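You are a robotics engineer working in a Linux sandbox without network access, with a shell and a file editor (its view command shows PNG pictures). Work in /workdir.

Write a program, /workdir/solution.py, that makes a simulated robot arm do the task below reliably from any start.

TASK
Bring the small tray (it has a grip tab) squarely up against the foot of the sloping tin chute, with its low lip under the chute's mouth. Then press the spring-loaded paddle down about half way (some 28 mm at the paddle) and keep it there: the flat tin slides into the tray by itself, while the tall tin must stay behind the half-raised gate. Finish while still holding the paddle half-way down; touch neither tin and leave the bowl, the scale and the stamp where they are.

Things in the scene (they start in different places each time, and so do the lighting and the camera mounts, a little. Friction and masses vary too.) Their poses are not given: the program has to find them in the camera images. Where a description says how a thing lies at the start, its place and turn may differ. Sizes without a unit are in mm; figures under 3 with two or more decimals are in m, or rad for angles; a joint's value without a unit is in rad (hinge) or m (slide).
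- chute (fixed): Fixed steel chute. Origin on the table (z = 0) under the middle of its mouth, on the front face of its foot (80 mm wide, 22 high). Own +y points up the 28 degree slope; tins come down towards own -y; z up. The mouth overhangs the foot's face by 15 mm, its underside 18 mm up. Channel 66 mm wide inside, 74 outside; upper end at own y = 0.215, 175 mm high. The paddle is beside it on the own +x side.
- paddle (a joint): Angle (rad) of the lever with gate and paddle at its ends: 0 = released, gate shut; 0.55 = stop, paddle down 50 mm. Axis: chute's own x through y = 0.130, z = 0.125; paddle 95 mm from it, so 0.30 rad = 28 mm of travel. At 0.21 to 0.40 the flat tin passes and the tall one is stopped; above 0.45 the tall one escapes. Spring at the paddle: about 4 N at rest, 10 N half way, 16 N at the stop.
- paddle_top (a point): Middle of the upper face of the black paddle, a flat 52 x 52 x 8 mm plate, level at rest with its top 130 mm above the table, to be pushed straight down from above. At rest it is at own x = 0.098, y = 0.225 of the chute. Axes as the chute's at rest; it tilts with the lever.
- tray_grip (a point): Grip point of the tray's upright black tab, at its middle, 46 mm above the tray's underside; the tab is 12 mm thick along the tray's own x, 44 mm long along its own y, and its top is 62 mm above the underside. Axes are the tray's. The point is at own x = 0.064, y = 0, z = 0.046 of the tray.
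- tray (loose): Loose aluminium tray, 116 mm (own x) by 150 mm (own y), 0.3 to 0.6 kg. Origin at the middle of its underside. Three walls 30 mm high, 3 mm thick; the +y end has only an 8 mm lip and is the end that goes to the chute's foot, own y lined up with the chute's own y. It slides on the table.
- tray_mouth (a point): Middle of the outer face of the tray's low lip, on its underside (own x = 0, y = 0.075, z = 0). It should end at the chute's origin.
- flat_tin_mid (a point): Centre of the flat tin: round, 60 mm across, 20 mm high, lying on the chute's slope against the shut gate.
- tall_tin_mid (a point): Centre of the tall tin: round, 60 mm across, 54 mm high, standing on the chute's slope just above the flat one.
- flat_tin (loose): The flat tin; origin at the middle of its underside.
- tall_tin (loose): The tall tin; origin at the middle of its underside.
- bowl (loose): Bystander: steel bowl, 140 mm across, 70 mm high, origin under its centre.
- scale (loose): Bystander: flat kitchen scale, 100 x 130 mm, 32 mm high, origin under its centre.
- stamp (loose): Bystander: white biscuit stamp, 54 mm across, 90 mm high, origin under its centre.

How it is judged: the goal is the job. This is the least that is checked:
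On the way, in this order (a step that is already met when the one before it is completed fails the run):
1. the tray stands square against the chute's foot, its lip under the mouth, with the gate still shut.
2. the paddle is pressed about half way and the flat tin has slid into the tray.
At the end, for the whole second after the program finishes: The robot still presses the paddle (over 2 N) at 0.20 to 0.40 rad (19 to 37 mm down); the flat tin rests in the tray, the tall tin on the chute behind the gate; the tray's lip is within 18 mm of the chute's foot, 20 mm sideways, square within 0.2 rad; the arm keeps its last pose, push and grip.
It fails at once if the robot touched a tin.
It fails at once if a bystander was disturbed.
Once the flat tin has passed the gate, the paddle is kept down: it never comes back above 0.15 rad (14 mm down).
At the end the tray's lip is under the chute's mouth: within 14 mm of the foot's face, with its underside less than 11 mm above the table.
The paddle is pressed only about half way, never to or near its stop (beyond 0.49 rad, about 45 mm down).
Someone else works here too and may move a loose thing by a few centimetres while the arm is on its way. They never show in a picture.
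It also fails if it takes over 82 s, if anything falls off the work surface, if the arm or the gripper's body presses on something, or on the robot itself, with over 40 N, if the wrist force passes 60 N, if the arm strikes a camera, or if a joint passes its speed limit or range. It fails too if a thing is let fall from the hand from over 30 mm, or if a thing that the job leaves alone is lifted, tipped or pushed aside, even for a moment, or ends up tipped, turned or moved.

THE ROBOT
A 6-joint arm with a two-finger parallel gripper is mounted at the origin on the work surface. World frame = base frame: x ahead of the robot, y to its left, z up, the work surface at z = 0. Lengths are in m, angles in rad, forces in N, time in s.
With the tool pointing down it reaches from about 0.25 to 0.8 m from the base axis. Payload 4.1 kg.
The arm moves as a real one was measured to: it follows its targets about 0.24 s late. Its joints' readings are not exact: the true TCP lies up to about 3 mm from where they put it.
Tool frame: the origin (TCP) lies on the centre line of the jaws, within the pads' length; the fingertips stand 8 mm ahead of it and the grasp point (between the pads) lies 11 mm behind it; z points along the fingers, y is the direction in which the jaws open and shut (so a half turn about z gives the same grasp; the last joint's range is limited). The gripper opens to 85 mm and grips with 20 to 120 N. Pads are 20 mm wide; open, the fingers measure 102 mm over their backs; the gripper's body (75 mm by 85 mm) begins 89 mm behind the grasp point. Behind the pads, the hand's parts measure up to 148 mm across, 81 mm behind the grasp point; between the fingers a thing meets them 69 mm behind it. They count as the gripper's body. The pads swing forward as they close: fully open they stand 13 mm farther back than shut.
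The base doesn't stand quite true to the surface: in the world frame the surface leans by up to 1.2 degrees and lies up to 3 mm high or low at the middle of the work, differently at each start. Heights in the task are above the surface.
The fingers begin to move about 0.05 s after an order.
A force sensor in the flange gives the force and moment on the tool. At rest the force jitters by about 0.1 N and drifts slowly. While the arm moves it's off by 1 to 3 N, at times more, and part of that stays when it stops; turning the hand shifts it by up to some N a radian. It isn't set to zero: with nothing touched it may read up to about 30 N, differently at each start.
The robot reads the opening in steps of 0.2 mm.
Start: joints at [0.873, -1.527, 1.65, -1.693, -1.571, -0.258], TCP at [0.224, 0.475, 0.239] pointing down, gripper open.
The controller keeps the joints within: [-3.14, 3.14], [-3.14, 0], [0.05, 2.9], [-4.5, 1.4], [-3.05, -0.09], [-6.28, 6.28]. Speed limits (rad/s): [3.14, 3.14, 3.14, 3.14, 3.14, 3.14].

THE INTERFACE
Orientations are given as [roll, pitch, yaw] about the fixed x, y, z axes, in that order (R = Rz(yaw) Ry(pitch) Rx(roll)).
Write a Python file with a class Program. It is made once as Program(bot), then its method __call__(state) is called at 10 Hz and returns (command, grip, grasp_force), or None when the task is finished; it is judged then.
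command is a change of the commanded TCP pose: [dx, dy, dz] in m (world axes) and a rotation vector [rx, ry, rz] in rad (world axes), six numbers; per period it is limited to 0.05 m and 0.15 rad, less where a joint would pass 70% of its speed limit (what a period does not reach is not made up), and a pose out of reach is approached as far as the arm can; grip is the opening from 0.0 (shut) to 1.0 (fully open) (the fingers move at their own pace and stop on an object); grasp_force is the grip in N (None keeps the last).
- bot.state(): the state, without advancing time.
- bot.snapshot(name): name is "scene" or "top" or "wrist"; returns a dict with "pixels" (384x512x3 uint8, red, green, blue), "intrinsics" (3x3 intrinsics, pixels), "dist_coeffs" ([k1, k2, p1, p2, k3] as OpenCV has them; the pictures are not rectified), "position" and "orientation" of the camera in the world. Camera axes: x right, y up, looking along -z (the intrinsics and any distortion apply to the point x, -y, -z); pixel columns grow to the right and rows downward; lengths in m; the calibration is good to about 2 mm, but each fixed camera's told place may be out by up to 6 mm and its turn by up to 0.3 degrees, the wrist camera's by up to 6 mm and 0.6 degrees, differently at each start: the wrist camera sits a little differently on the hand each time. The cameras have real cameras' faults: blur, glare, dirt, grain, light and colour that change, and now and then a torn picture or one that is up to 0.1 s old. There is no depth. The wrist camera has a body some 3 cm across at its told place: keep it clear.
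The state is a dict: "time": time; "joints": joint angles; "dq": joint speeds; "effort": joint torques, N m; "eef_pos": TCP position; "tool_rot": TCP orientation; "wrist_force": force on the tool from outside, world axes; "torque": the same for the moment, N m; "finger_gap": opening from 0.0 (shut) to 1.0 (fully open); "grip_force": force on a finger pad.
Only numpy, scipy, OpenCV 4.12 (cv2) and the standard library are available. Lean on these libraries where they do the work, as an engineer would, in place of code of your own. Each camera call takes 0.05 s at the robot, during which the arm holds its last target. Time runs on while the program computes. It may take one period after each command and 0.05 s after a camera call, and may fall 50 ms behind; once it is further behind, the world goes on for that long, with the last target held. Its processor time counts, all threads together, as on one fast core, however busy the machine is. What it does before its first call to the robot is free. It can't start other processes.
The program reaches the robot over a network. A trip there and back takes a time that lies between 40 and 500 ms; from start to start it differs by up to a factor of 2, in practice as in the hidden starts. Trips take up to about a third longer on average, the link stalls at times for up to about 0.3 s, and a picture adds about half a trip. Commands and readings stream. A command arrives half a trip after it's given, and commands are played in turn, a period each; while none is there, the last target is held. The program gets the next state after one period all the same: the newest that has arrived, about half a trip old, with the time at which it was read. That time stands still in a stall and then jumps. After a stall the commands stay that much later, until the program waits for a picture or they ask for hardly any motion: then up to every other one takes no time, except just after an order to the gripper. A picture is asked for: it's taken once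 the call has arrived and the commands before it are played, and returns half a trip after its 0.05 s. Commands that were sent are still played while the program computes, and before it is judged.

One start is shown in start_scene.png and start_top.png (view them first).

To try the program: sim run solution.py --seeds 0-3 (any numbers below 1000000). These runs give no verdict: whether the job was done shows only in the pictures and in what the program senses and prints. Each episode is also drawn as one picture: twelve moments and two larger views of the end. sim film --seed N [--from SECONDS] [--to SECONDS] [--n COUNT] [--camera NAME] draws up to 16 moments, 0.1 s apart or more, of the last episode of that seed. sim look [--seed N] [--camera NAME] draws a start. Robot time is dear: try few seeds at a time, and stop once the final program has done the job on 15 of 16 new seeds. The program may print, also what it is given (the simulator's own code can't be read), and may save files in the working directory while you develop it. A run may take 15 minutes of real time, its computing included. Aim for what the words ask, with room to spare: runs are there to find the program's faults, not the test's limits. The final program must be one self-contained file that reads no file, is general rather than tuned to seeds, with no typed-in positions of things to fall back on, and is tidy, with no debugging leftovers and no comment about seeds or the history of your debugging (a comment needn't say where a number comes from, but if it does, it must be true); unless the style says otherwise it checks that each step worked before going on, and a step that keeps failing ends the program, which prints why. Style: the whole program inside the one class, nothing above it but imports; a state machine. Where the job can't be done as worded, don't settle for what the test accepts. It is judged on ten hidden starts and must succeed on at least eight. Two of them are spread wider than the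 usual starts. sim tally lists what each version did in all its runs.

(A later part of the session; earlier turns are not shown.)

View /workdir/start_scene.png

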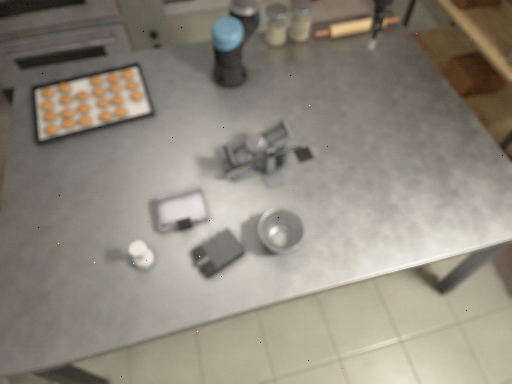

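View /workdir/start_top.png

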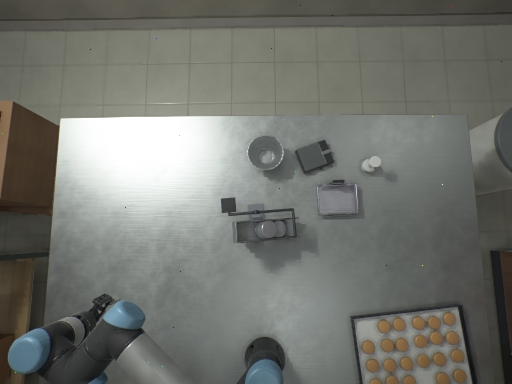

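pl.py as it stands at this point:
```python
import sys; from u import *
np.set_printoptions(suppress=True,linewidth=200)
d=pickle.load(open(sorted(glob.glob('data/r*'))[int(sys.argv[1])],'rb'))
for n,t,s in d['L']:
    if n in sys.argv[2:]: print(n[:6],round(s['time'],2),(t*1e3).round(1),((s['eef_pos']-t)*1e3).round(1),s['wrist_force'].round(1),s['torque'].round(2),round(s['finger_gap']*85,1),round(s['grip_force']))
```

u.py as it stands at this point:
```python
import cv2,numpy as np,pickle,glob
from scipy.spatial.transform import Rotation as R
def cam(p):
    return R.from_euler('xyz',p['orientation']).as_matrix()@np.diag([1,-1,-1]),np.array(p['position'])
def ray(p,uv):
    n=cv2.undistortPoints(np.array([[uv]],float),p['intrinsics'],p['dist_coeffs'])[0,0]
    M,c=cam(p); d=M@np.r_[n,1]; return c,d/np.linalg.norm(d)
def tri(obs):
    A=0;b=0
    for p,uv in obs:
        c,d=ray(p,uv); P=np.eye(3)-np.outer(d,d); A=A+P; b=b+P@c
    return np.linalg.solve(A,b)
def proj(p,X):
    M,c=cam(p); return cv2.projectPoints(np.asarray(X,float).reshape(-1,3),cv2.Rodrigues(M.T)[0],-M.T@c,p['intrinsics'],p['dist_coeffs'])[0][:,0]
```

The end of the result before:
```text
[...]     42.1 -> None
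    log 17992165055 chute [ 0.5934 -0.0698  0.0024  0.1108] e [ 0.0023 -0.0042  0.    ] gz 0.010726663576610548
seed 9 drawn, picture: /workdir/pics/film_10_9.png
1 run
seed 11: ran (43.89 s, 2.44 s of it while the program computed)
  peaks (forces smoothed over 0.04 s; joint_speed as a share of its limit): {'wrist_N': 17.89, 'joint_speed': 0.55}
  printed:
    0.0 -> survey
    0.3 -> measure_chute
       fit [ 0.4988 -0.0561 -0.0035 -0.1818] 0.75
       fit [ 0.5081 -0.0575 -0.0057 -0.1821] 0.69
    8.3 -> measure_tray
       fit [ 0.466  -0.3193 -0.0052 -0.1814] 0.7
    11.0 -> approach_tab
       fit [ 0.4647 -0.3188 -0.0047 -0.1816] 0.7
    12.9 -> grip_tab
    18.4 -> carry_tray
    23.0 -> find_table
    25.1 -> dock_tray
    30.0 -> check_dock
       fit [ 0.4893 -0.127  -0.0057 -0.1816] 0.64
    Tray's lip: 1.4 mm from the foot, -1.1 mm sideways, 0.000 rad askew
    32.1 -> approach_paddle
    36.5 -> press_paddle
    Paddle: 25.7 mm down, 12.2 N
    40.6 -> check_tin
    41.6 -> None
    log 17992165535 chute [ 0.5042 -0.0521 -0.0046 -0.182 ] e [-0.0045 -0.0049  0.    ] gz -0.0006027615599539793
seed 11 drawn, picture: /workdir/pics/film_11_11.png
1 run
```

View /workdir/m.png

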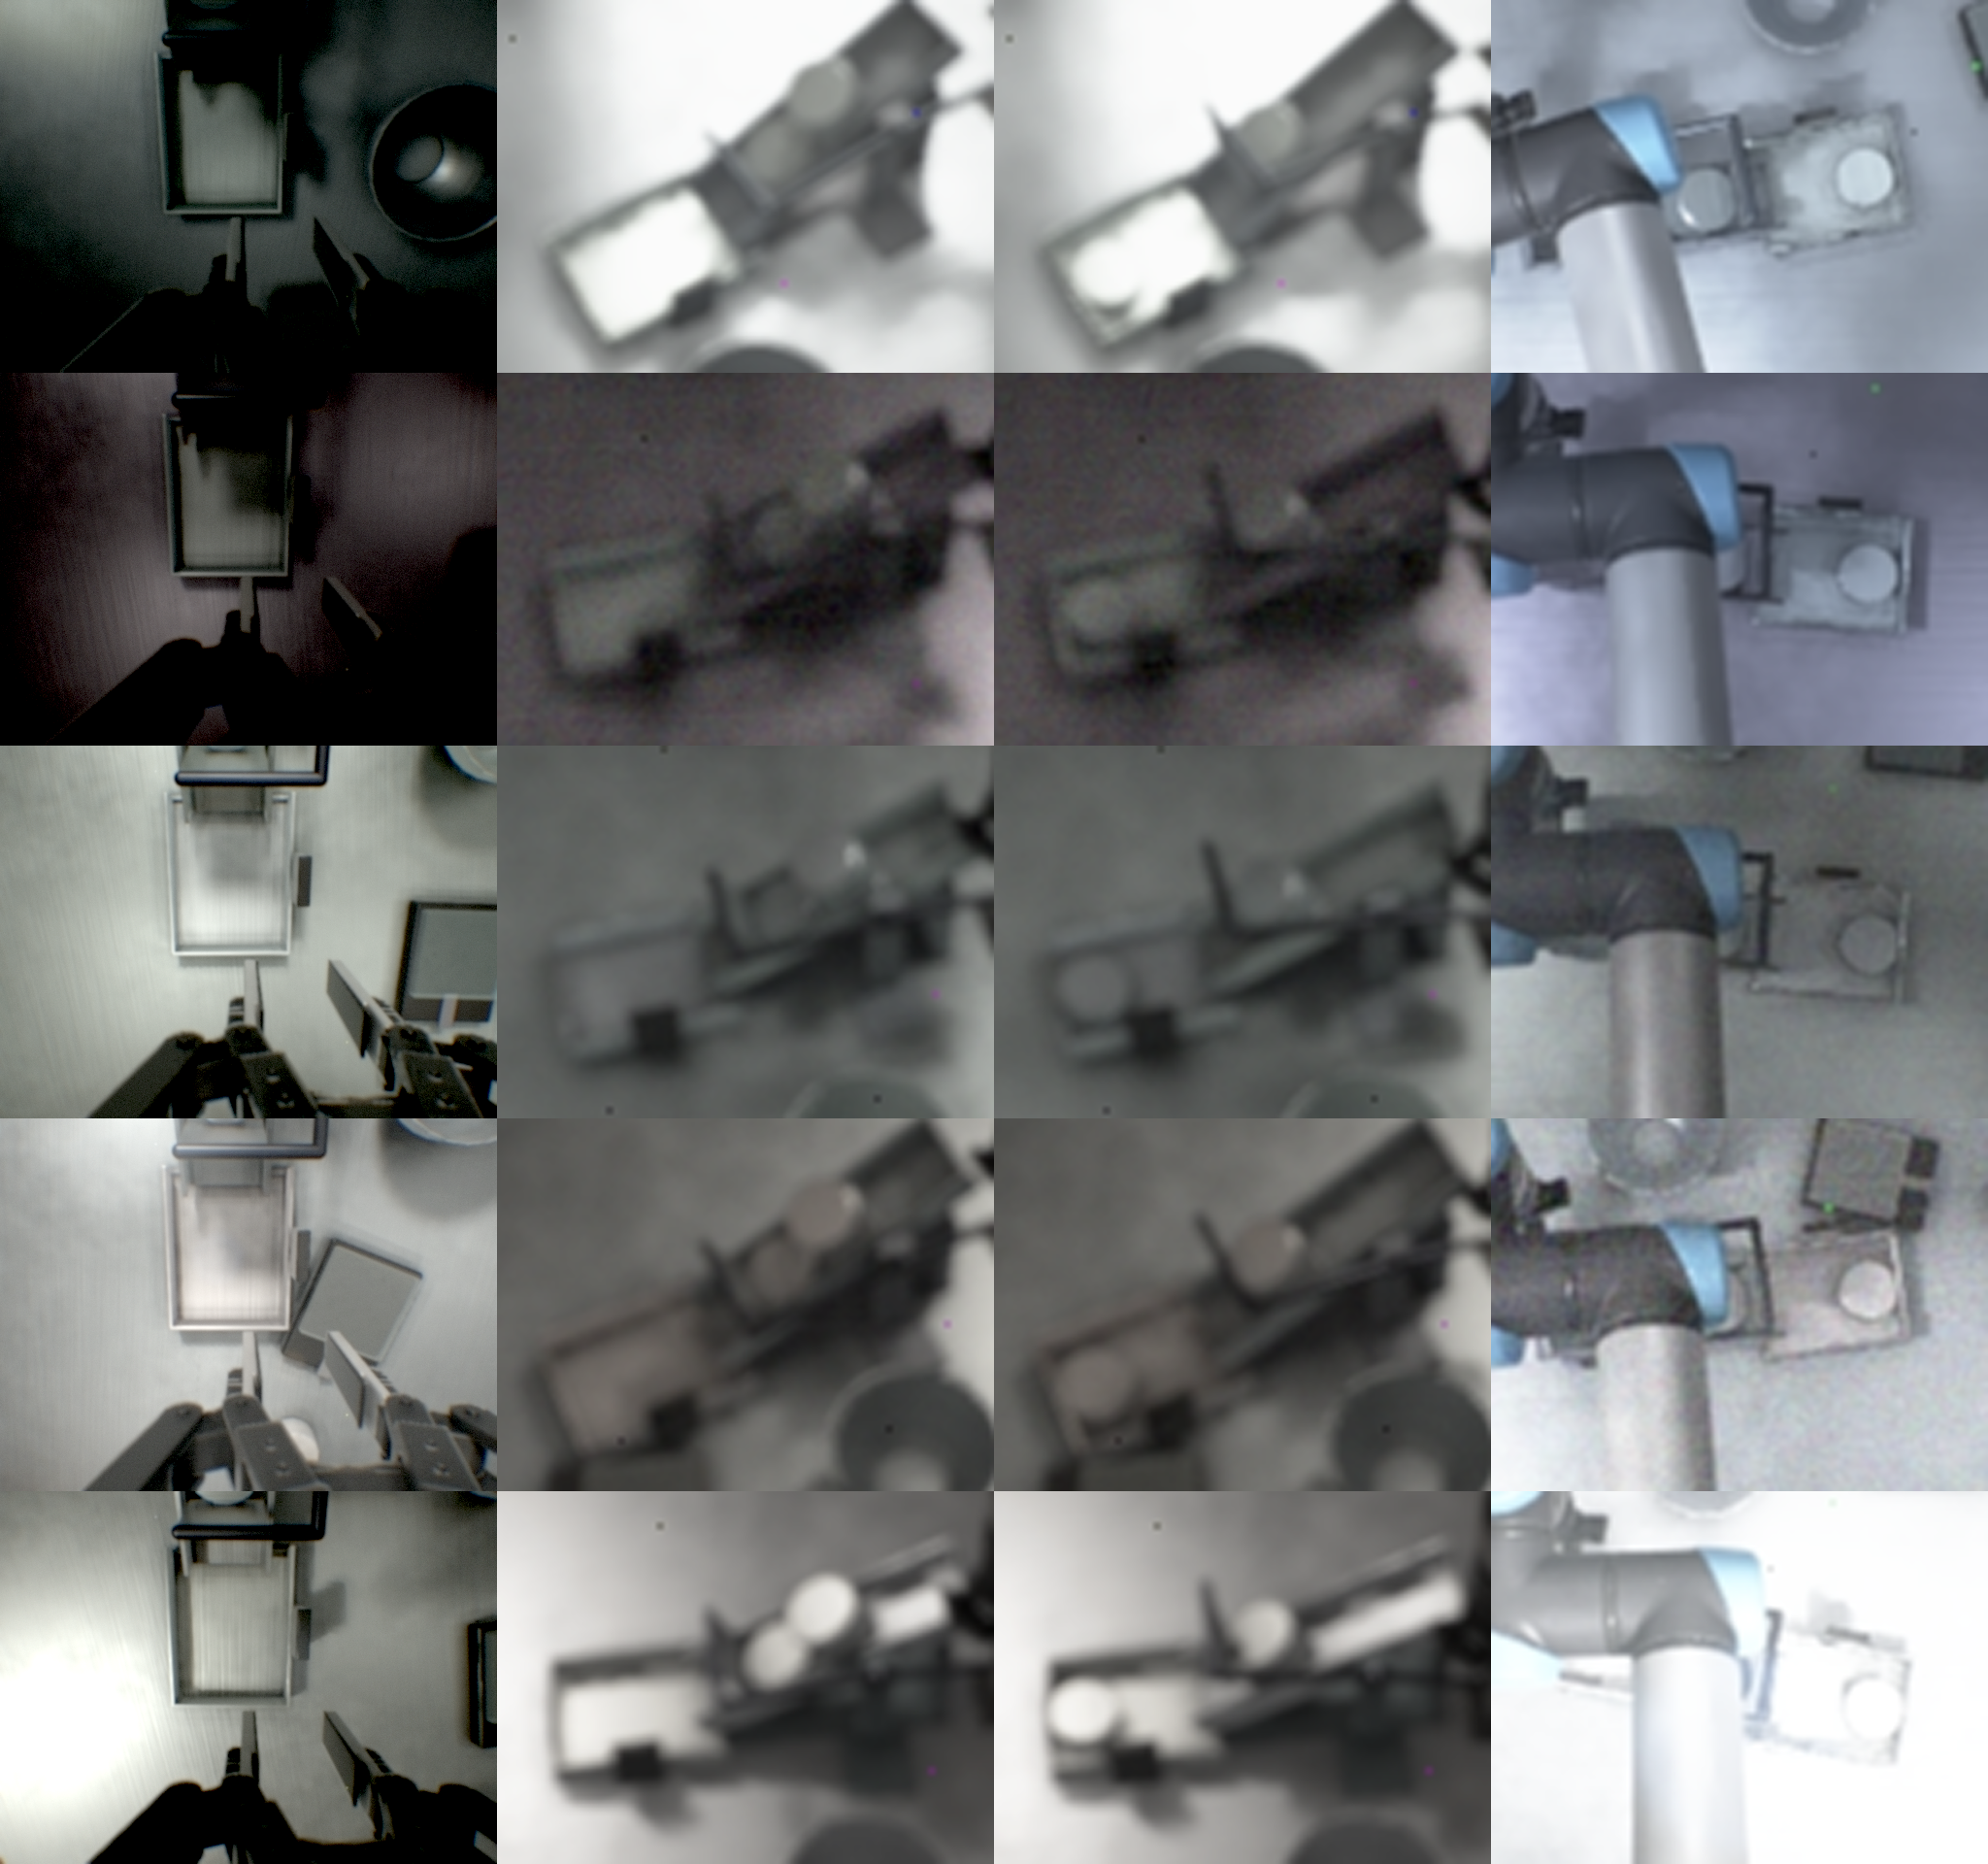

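```bash
cd /workdir; sim tally | tail -5; python3 pl.py -2 carry_tray find_table dock_tray | tail -85 | cut -c1-110; sim film --seed 9 --from 21.5 --to 31 --n 12 --camera wrist
```

```text
version 2, probe.py: 3 runs, on seeds 1,5,13; peak wrist force 1 N, highest fall 0 mm, largest shift of a thing to be left alone 0 mm
version 3, dev.py: 1 runs, on seeds 0; peak wrist force 6 N, highest fall 0 mm, largest shift of a thing to be left alone 0 mm
version 4, dev.py: 1 runs, on seeds 0; peak wrist force 25 N, highest fall 4 mm, largest shift of a thing to be left alone 0 mm
version 5, dev.py: 5 runs, on seeds 1,5,9,11,13; peak wrist force 41 N, highest fall 6 mm, largest shift of a thing to be left alone 2 mm
The program as it stands hasn't run.
carry_ 21.75 [ 668.9 -169.   158.4] [-16.2 -10.3  -0.4] [-2.3 -0.3 -8.6] [ 0.19 -0.49 -0.03] 7.3 71
carry_ 21.85 [ 668.9 -169.   158.4] [-8.5 -5.3 -0.5] [-2.4  0.3 -8.3] [ 0.18 -0.48 -0.05] 7.3 71
carry_ 21.95 [ 668.9 -169.   158.4] [-4.1 -2.4 -0.6] [-2.5 -0.4 -8.8] [ 0.16 -0.43 -0.05] 7.3 71
carry_ 22.05 [ 668.9 -169.   158.4] [-2.  -1.  -0.6] [-2.7 -0.6 -8.1] [ 0.11 -0.4  -0.04] 7.3 71
carry_ 22.14 [ 668.9 -169.   158.4] [-1.  -0.4 -0.6] [-2.7 -0.4 -8.7] [ 0.1  -0.38 -0.04] 7.3 71
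carry_ 22.25 [ 668.9 -169.   158.4] [-0.5 -0.1 -0.6] [-3.1 -0.3 -8.6] [ 0.09 -0.36 -0.04] 7.3 71
carry_ 22.35 [ 668.9 -169.   156.3] [-0.3  0.1  1.5] [-2.7 -0.6 -8.7] [ 0.09 -0.35 -0.03] 7.3 71
carry_ 22.45 [ 668.9 -169.   150.3] [-0.2  0.1  7.4] [-2.6 -0.4 -8.5] [ 0.09 -0.34 -0.04] 7.3 71
carry_ 22.54 [ 668.9 -169.   140.9] [-0.2  0.1 16.4] [-2.6 -0.4 -8.2] [ 0.1  -0.35 -0.03] 7.3 71
carry_ 22.65 [ 668.9 -169.   128.8] [-0.1  0.1 26.1] [-2.6 -0.6 -8.1] [ 0.08 -0.33 -0.04] 7.3 71
carry_ 22.75 [ 668.9 -169.   115. ] [-0.1  0.1 35. ] [-2.5 -0.9 -7.2] [ 0.08 -0.34 -0.03] 7.3 71
carry_ 22.85 [ 668.9 -169.   100.7] [ 0.   0.  41.6] [-3.1 -0.7 -6.9] [ 0.07 -0.34 -0.03] 7.3 71
carry_ 22.95 [ 668.9 -169.    86.9] [ 0.1  0.  44.9] [-2.6  0.9 -8.9] [ 0.08 -0.35 -0.03] 7.3 71
carry_ 23.05 [ 668.9 -169.    74.8] [ 0.1 -0.  44.7] [-2.5 -1.5 -7.3] [ 0.07 -0.35 -0.02] 7.3 71
carry_ 23.15 [ 668.9 -169.    65.4] [ 0.1  0.  40.8] [-3.8 -1.2 -7.2] [ 0.08 -0.36 -0.04] 7.3 71
carry_ 23.25 [ 668.9 -169.    59.4] [ 0.1  0.  33.6] [-2.7 -0.9 -8.8] [ 0.07 -0.37 -0.04] 7.3 71
carry_ 23.35 [ 668.9 -169.    57.4] [-0.   0.1 23.7] [-2.6 -1.4 -9.4] [ 0.1  -0.37 -0.04] 7.3 71
carry_ 23.45 [ 668.9 -169.    57.4] [-0.1  0.1 13.9] [-2.7 -0.6 -8.7] [ 0.08 -0.37 -0.02] 7.3 71
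carry_ 23.54 [ 668.9 -169.    57.4] [ 0.7 -0.   9. ] [-4.2  5.7 17.1] [ 0.86  0.67 -0.23] 7.3 73
carry_ 23.65 [ 668.9 -169.    57.4] [ 1.4 -0.1  6.4] [-8.6  7.4 30.4] [ 1.42  1.76 -0.15] 7.3 75
carry_ 23.75 [ 668.9 -169.    57.4] [ 1.7 -0.2  5.3] [-9.8  8.4 34.2] [ 1.6   1.86 -0.22] 7.3 76
carry_ 23.84 [ 668.9 -169.    57.4] [ 1.8 -0.2  4.7] [-10.2   8.   36.2] [ 1.4   2.13 -0.2 ] 7.3 76
carry_ 23.94 [ 668.9 -169.    57.4] [ 1.3 -0.1  3.4] [-5.5  2.9 11.6] [ 0.12  0.77 -0.22] 7.3 74
carry_ 24.05 [ 668.9 -169.    57.4] [ 0.7 -0.3  2.1] [-7.7  3.2 16.8] [ 0.19  1.76 -0.32] 7.3 74
carry_ 24.15 [ 668.9 -169.    57.4] [ 0.6 -0.3  2. ] [-7.8  2.7 16.1] [-0.03  1.77 -0.34] 7.3 74
carry_ 24.25 [ 668.9 -169.    57.4] [ 0.6 -0.4  1.9] [-7.9  2.8 16.4] [-0.01  1.79 -0.34] 7.3 74
find_t 24.34 [ 668.9 -169.    56.8] [ 0.6 -0.4  2.5] [-7.7  2.8 16.3] [ 0.01  1.82 -0.35] 7.3 74
find_t 24.45 [ 668.9 -169.    56.8] [ 0.7 -0.4  2.5] [-7.8  2.8 16.6] [ 0.02  1.81 -0.35] 7.3 74
find_t 24.54 [ 668.9 -169.    56.8] [ 0.7 -0.4  2.4] [-8.1  3.2 18. ] [ 0.1   1.89 -0.35] 7.3 75
find_t 24.65 [ 668.9 -169.    56.7] [ 0.7 -0.4  2.4] [-8.7  3.5 19.6] [ 0.17  2.11 -0.33] 7.3 75
find_t 24.75 [ 668.9 -169.    56.6] [ 0.7 -0.4  2.5] [-8.8  3.9 20.6] [ 0.21  2.22 -0.36] 7.3 75
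find_t 24.82 [ 668.9 -169.    56.6] [ 0.8 -0.4  2.5] [-9.   3.9 20.5] [ 0.24  2.27 -0.33] 7.3 75
find_t 24.94 [ 668.9 -169.    56.6] [ 0.8 -0.4  2.5] [-9.4  3.8 21.5] [ 0.28  2.35 -0.34] 7.3 75
find_t 25.05 [ 668.9 -169.    59.1] [ 0.8 -0.4 -0. ] [-9.5  3.9 21.9] [ 0.29  2.42 -0.36] 7.3 75
dock_t 25.15 [ 668.9 -169.    59.6] [ 0.8 -0.4 -0.5] [-9.3  4.  21.6] [ 0.25  2.36 -0.35] 7.3 75
dock_t 25.24 [ 668.9 -169.    60.6] [ 0.6 -0.4 -1.3] [-7.8  2.4 14.8] [-0.13  1.75 -0.36] 7.3 74
dock_t 25.35 [ 668.9 -169.    61.1] [ 0.4 -0.4 -1.4] [-7.2  0.8  8.7] [-0.48  1.35 -0.31] 7.3 74
dock_t 25.45 [ 668.8 -168.3   61.1] [ 0.3 -1.2 -0.9] [-6.3 -1.1  4.6] [-0.9   1.02 -0.25] 7.3 73
dock_t 25.52 [ 668.5 -166.2   61.1] [ 0.4 -3.4 -0.6] [-5.4 -2.4  1.9] [-1.08  0.81 -0.22] 7.3 73
dock_t 25.64 [ 668.2 -163.1   61.1] [ 0.6 -6.3 -0.1] [-5.1 -1.8  0. ] [-0.9   0.63 -0.21] 7.3 73
dock_t 25.75 [ 667.8 -159.2   61.1] [ 1.  -9.3  0.1] [-4.8 -2.3 -0.9] [-0.79  0.46 -0.17] 7.3 73
dock_t 25.85 [ 667.3 -155.    61.1] [  1.2 -11.7   0.1] [-4.8 -2.  -2.6] [-0.69  0.31 -0.15] 7.3 72
dock_t 25.94 [ 666.9 -151.1   61.1] [  1.4 -13.1   0. ] [-4.  -2.1 -3.5] [-0.58  0.21 -0.13] 7.3 72
dock_t 26.05 [ 666.5 -148.    61.1] [  1.3 -12.7  -0. ] [-3.3 -1.6 -4.1] [-0.44  0.07 -0.11] 7.3 72
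dock_t 26.14 [ 666.3 -145.9   61.1] [  1.1 -11.3  -0.1] [-3.  -1.7 -5.6] [-0.31 -0.04 -0.12] 7.3 72
dock_t 26.25 [ 666.2 -145.2   61.1] [ 0.8 -8.  -0.2] [-3.  -1.  -6.6] [-0.18 -0.15 -0.09] 7.3 72
dock_t 26.35 [ 666.2 -145.2   61.1] [ 0.4 -4.8 -0.3] [-2.  -1.  -8.2] [-0.02 -0.32 -0.04] 7.3 72
dock_t 26.45 [ 666.2 -145.2   61.1] [ 0.  -2.3 -0.5] [-1.9 -0.8 -8.6] [ 0.15 -0.35 -0.04] 7.3 72
dock_t 26.54 [ 666.2 -145.2   61.1] [-0.1 -1.1 -0.5] [-2.4 -0.8 -8.7] [ 0.16 -0.35 -0.02] 7.3 72
dock_t 26.65 [ 666.2 -145.2   61.1] [-0.2 -0.4 -0.6] [-2.4 -0.9 -8.8] [ 0.13 -0.36 -0.01] 7.3 72
dock_t 26.75 [ 666.1 -144.4   61.1] [-0.1 -0.9 -0.6] [-2.8 -0.8 -9. ] [ 0.11 -0.34 -0.02] 7.3 72
dock_t 26.85 [ 666.  -143.6   61.1] [-0.1 -1.5 -0.6] [-2.4 -0.6 -8.7] [ 0.11 -0.35 -0.03] 7.3 72
dock_t 26.94 [ 665.9 -142.8   61.1] [-0.  -2.1 -0.6] [-2.7 -1.2 -8.7] [ 0.11 -0.36 -0.04] 7.3 72
dock_t 27.05 [ 665.8 -142.    61.1] [ 0.  -2.4 -0.6] [-2.6 -1.2 -8.4] [ 0.11 -0.34 -0.04] 7.3 72
dock_t 27.15 [ 665.8 -141.3   61.1] [ 0.  -2.3 -0.6] [-2.7 -1.1 -8.5] [ 0.11 -0.35 -0.03] 7.3 72
dock_t 27.25 [ 665.7 -140.7   61.1] [ 0.  -2.3 -0.6] [-3.  -0.7 -8.6] [ 0.1  -0.35 -0.03] 7.3 72
dock_t 27.35 [ 665.6 -139.9   61.1] [ 0.  -2.3 -0.6] [-2.6 -0.6 -8.5] [ 0.12 -0.34 -0.02] 7.3 72
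dock_t 27.44 [ 665.5 -139.2   61.1] [ 0.  -2.4 -0.6] [-2.2 -0.9 -8.6] [ 0.1  -0.34 -0.02] 7.3 72
dock_t 27.55 [ 665.5 -138.6   61.1] [ 0.  -2.3 -0.6] [-2.4 -1.2 -8.7] [ 0.1  -0.36 -0.03] 7.3 72
dock_t 27.65 [ 665.4 -137.8   61.1] [ 0.  -2.3 -0.6] [-2.3 -0.8 -8.6] [ 0.11 -0.36 -0.03] 7.3 72
dock_t 27.75 [ 665.3 -137.1   61.1] [ 0.  -2.3 -0.6] [-2.1 -0.7 -8.4] [ 0.11 -0.35 -0.01] 7.3 72
dock_t 27.85 [ 665.2 -136.4   61.1] [ 0.  -2.3 -0.6] [-2.2 -0.8 -9. ] [ 0.1  -0.37 -0.03] 7.3 72
dock_t 27.95 [ 665.1 -135.7   61.1] [ 0.  -2.3 -0.6] [-2.5 -1.1 -8.8] [ 0.11 -0.35 -0.02] 7.3 72
dock_t 28.05 [ 665.1 -135.    61.1] [ 0.  -2.3 -0.5] [-2.4 -0.6 -9.1] [ 0.12 -0.37 -0.03] 7.3 72
dock_t 28.15 [ 665.  -134.3   61.1] [ 0.  -2.3 -0.6] [-2.7 -1.1 -8.9] [ 0.12 -0.36 -0.03] 7.3 72
dock_t 28.24 [ 664.9 -133.6   61.1] [ 0.  -2.4 -0.6] [-2.8 -1.2 -8.9] [ 0.12 -0.37 -0.02] 7.3 72
dock_t 28.35 [ 664.8 -132.9   61.1] [ 0.  -2.2 -0.6] [-2.6 -0.8 -8.6] [ 0.11 -0.34 -0.02] 7.3 72
dock_t 28.45 [ 664.7 -132.1   61.1] [ 0.  -2.3 -0.6] [-2.5 -0.9 -8.3] [ 0.11 -0.34 -0.02] 7.3 72
dock_t 28.54 [ 664.7 -131.4   61.1] [ 0.  -2.4 -0.6] [-2.3 -1.2 -8.9] [ 0.11 -0.35 -0.03] 7.3 72
dock_t 28.65 [ 664.6 -130.8   61.1] [ 0.1 -2.5 -0.5] [-1.9 -3.2 -8.7] [-0.69 -0.5   0.06] 7.3 72
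dock_t 28.75 [ 664.5 -130.3   61.1] [ 0.1 -2.6 -0.3] [-1.7 -5.5 -8.1] [-1.38 -0.63  0.11] 7.3 72
dock_t 28.85 [ 664.5 -129.9   61.1] [ 0.2 -2.6 -0.2] [-1.4 -7.3 -8. ] [-2.05 -0.76  0.19] 7.3 72
dock_t 28.95 [ 664.8 -132.5   61.1] [-0.1  0.3 -0.1] [-1.1 -9.3 -7.6] [-2.62 -0.87  0.23] 7.3 72
dock_t 29.05 [ 664.8 -132.5   60.6] [-0.1  0.6  0.5] [ -0.5 -10.2  -7.5] [-3.06 -0.98  0.25] 7.3 72
dock_t 29.15 [ 664.8 -132.5   59.6] [-0.1  0.3  1.5] [-0.6 -8.7 -8.5] [-2.54 -0.9   0.21] 7.3 72
dock_t 29.25 [ 664.8 -132.5   59.1] [-0.1 -0.1  1.7] [-1.2 -6.9 -8.1] [-1.94 -0.71  0.15] 7.3 72
dock_t 29.35 [ 664.8 -132.5   59.1] [-0.1 -0.3  1.2] [-2.2 -5.7 -7.9] [-1.55 -0.55  0.13] 7.3 72
dock_t 29.45 [ 664.8 -132.5   59.1] [-0.2 -0.4  0.6] [-1.8 -4.9 -7.9] [-1.38 -0.51  0.12] 7.3 72
dock_t 29.55 [ 664.8 -132.5   59.1] [-0.2 -0.5  0.1] [-2.4 -5.1 -7.7] [-1.3  -0.48  0.12] 7.3 72
dock_t 29.64 [ 664.8 -132.5   59.1] [-0.2 -0.5 -0.1] [-1.8 -5.1 -7.7] [-1.26 -0.47  0.11] 7.3 72
dock_t 29.75 [ 664.8 -132.5   59.1] [-0.2 -0.5 -0.3] [-3.2 -4.6 -8.2] [-1.14 -0.32  0.12] 10.9 18
dock_t 29.84 [ 664.8 -132.5   59.1] [-0.  -0.  -0.1] [-2.6 -0.5 -2.9] [ 0.06 -0.07 -0.05] 24.4 0
dock_t 29.95 [ 664.8 -132.5   59.1] [0. 0. 0.] [-2.6 -0.7 -3.2] [ 0.05 -0.05 -0.03] 38.0 0
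dock_t 30.05 [ 664.8 -132.5   59.1] [0. 0. 0.] [-2.4 -0.6 -3.3] [ 0.04 -0.05 -0.04] 38.2 0
dock_t 30.15 [ 664.8 -132.5   59.1] [0. 0. 0.] [-2.6 -0.7 -3.2] [ 0.04 -0.06 -0.02] 38.2 0
picture: /workdir/pics/part_0_9.png
```

```bash
cd /workdir; for s in $(seq 48 167); do f=$(sim look --seed $s --camera top | cut -d' ' -f2); mv $f looks/top_$s.png; done
python3 -c "
from u import *
d=pickle.load(open(sorted(glob.glob('data/r*'))[-2],'rb')); w=[p for p in d['S'] if p['wrist']]
q=pickle.load(open(sorted(glob.glob('data/q*'))[0],'rb')); p0=pickle.load(open(sorted(glob.glob('data/p*'))[0],'rb'))
a=[w[-2]['pixels'][150:384,230:512],q[7]['pixels'][100:334,230:512],p0[5]['pixels'][:234,:282],w[1]['pixels'][100:334,230:512]]
a=[(255*(cv2.resize(i[...,::-1],None,fx=3,fy=3,interpolation=cv2.INTER_CUBIC)/255)**.6).astype('u1') for i in a]
cv2.imwrite('m.png',np.vstack([np.hstack(a[:2]),np.hstack(a[2:])]))"
```

View /workdir/m.png

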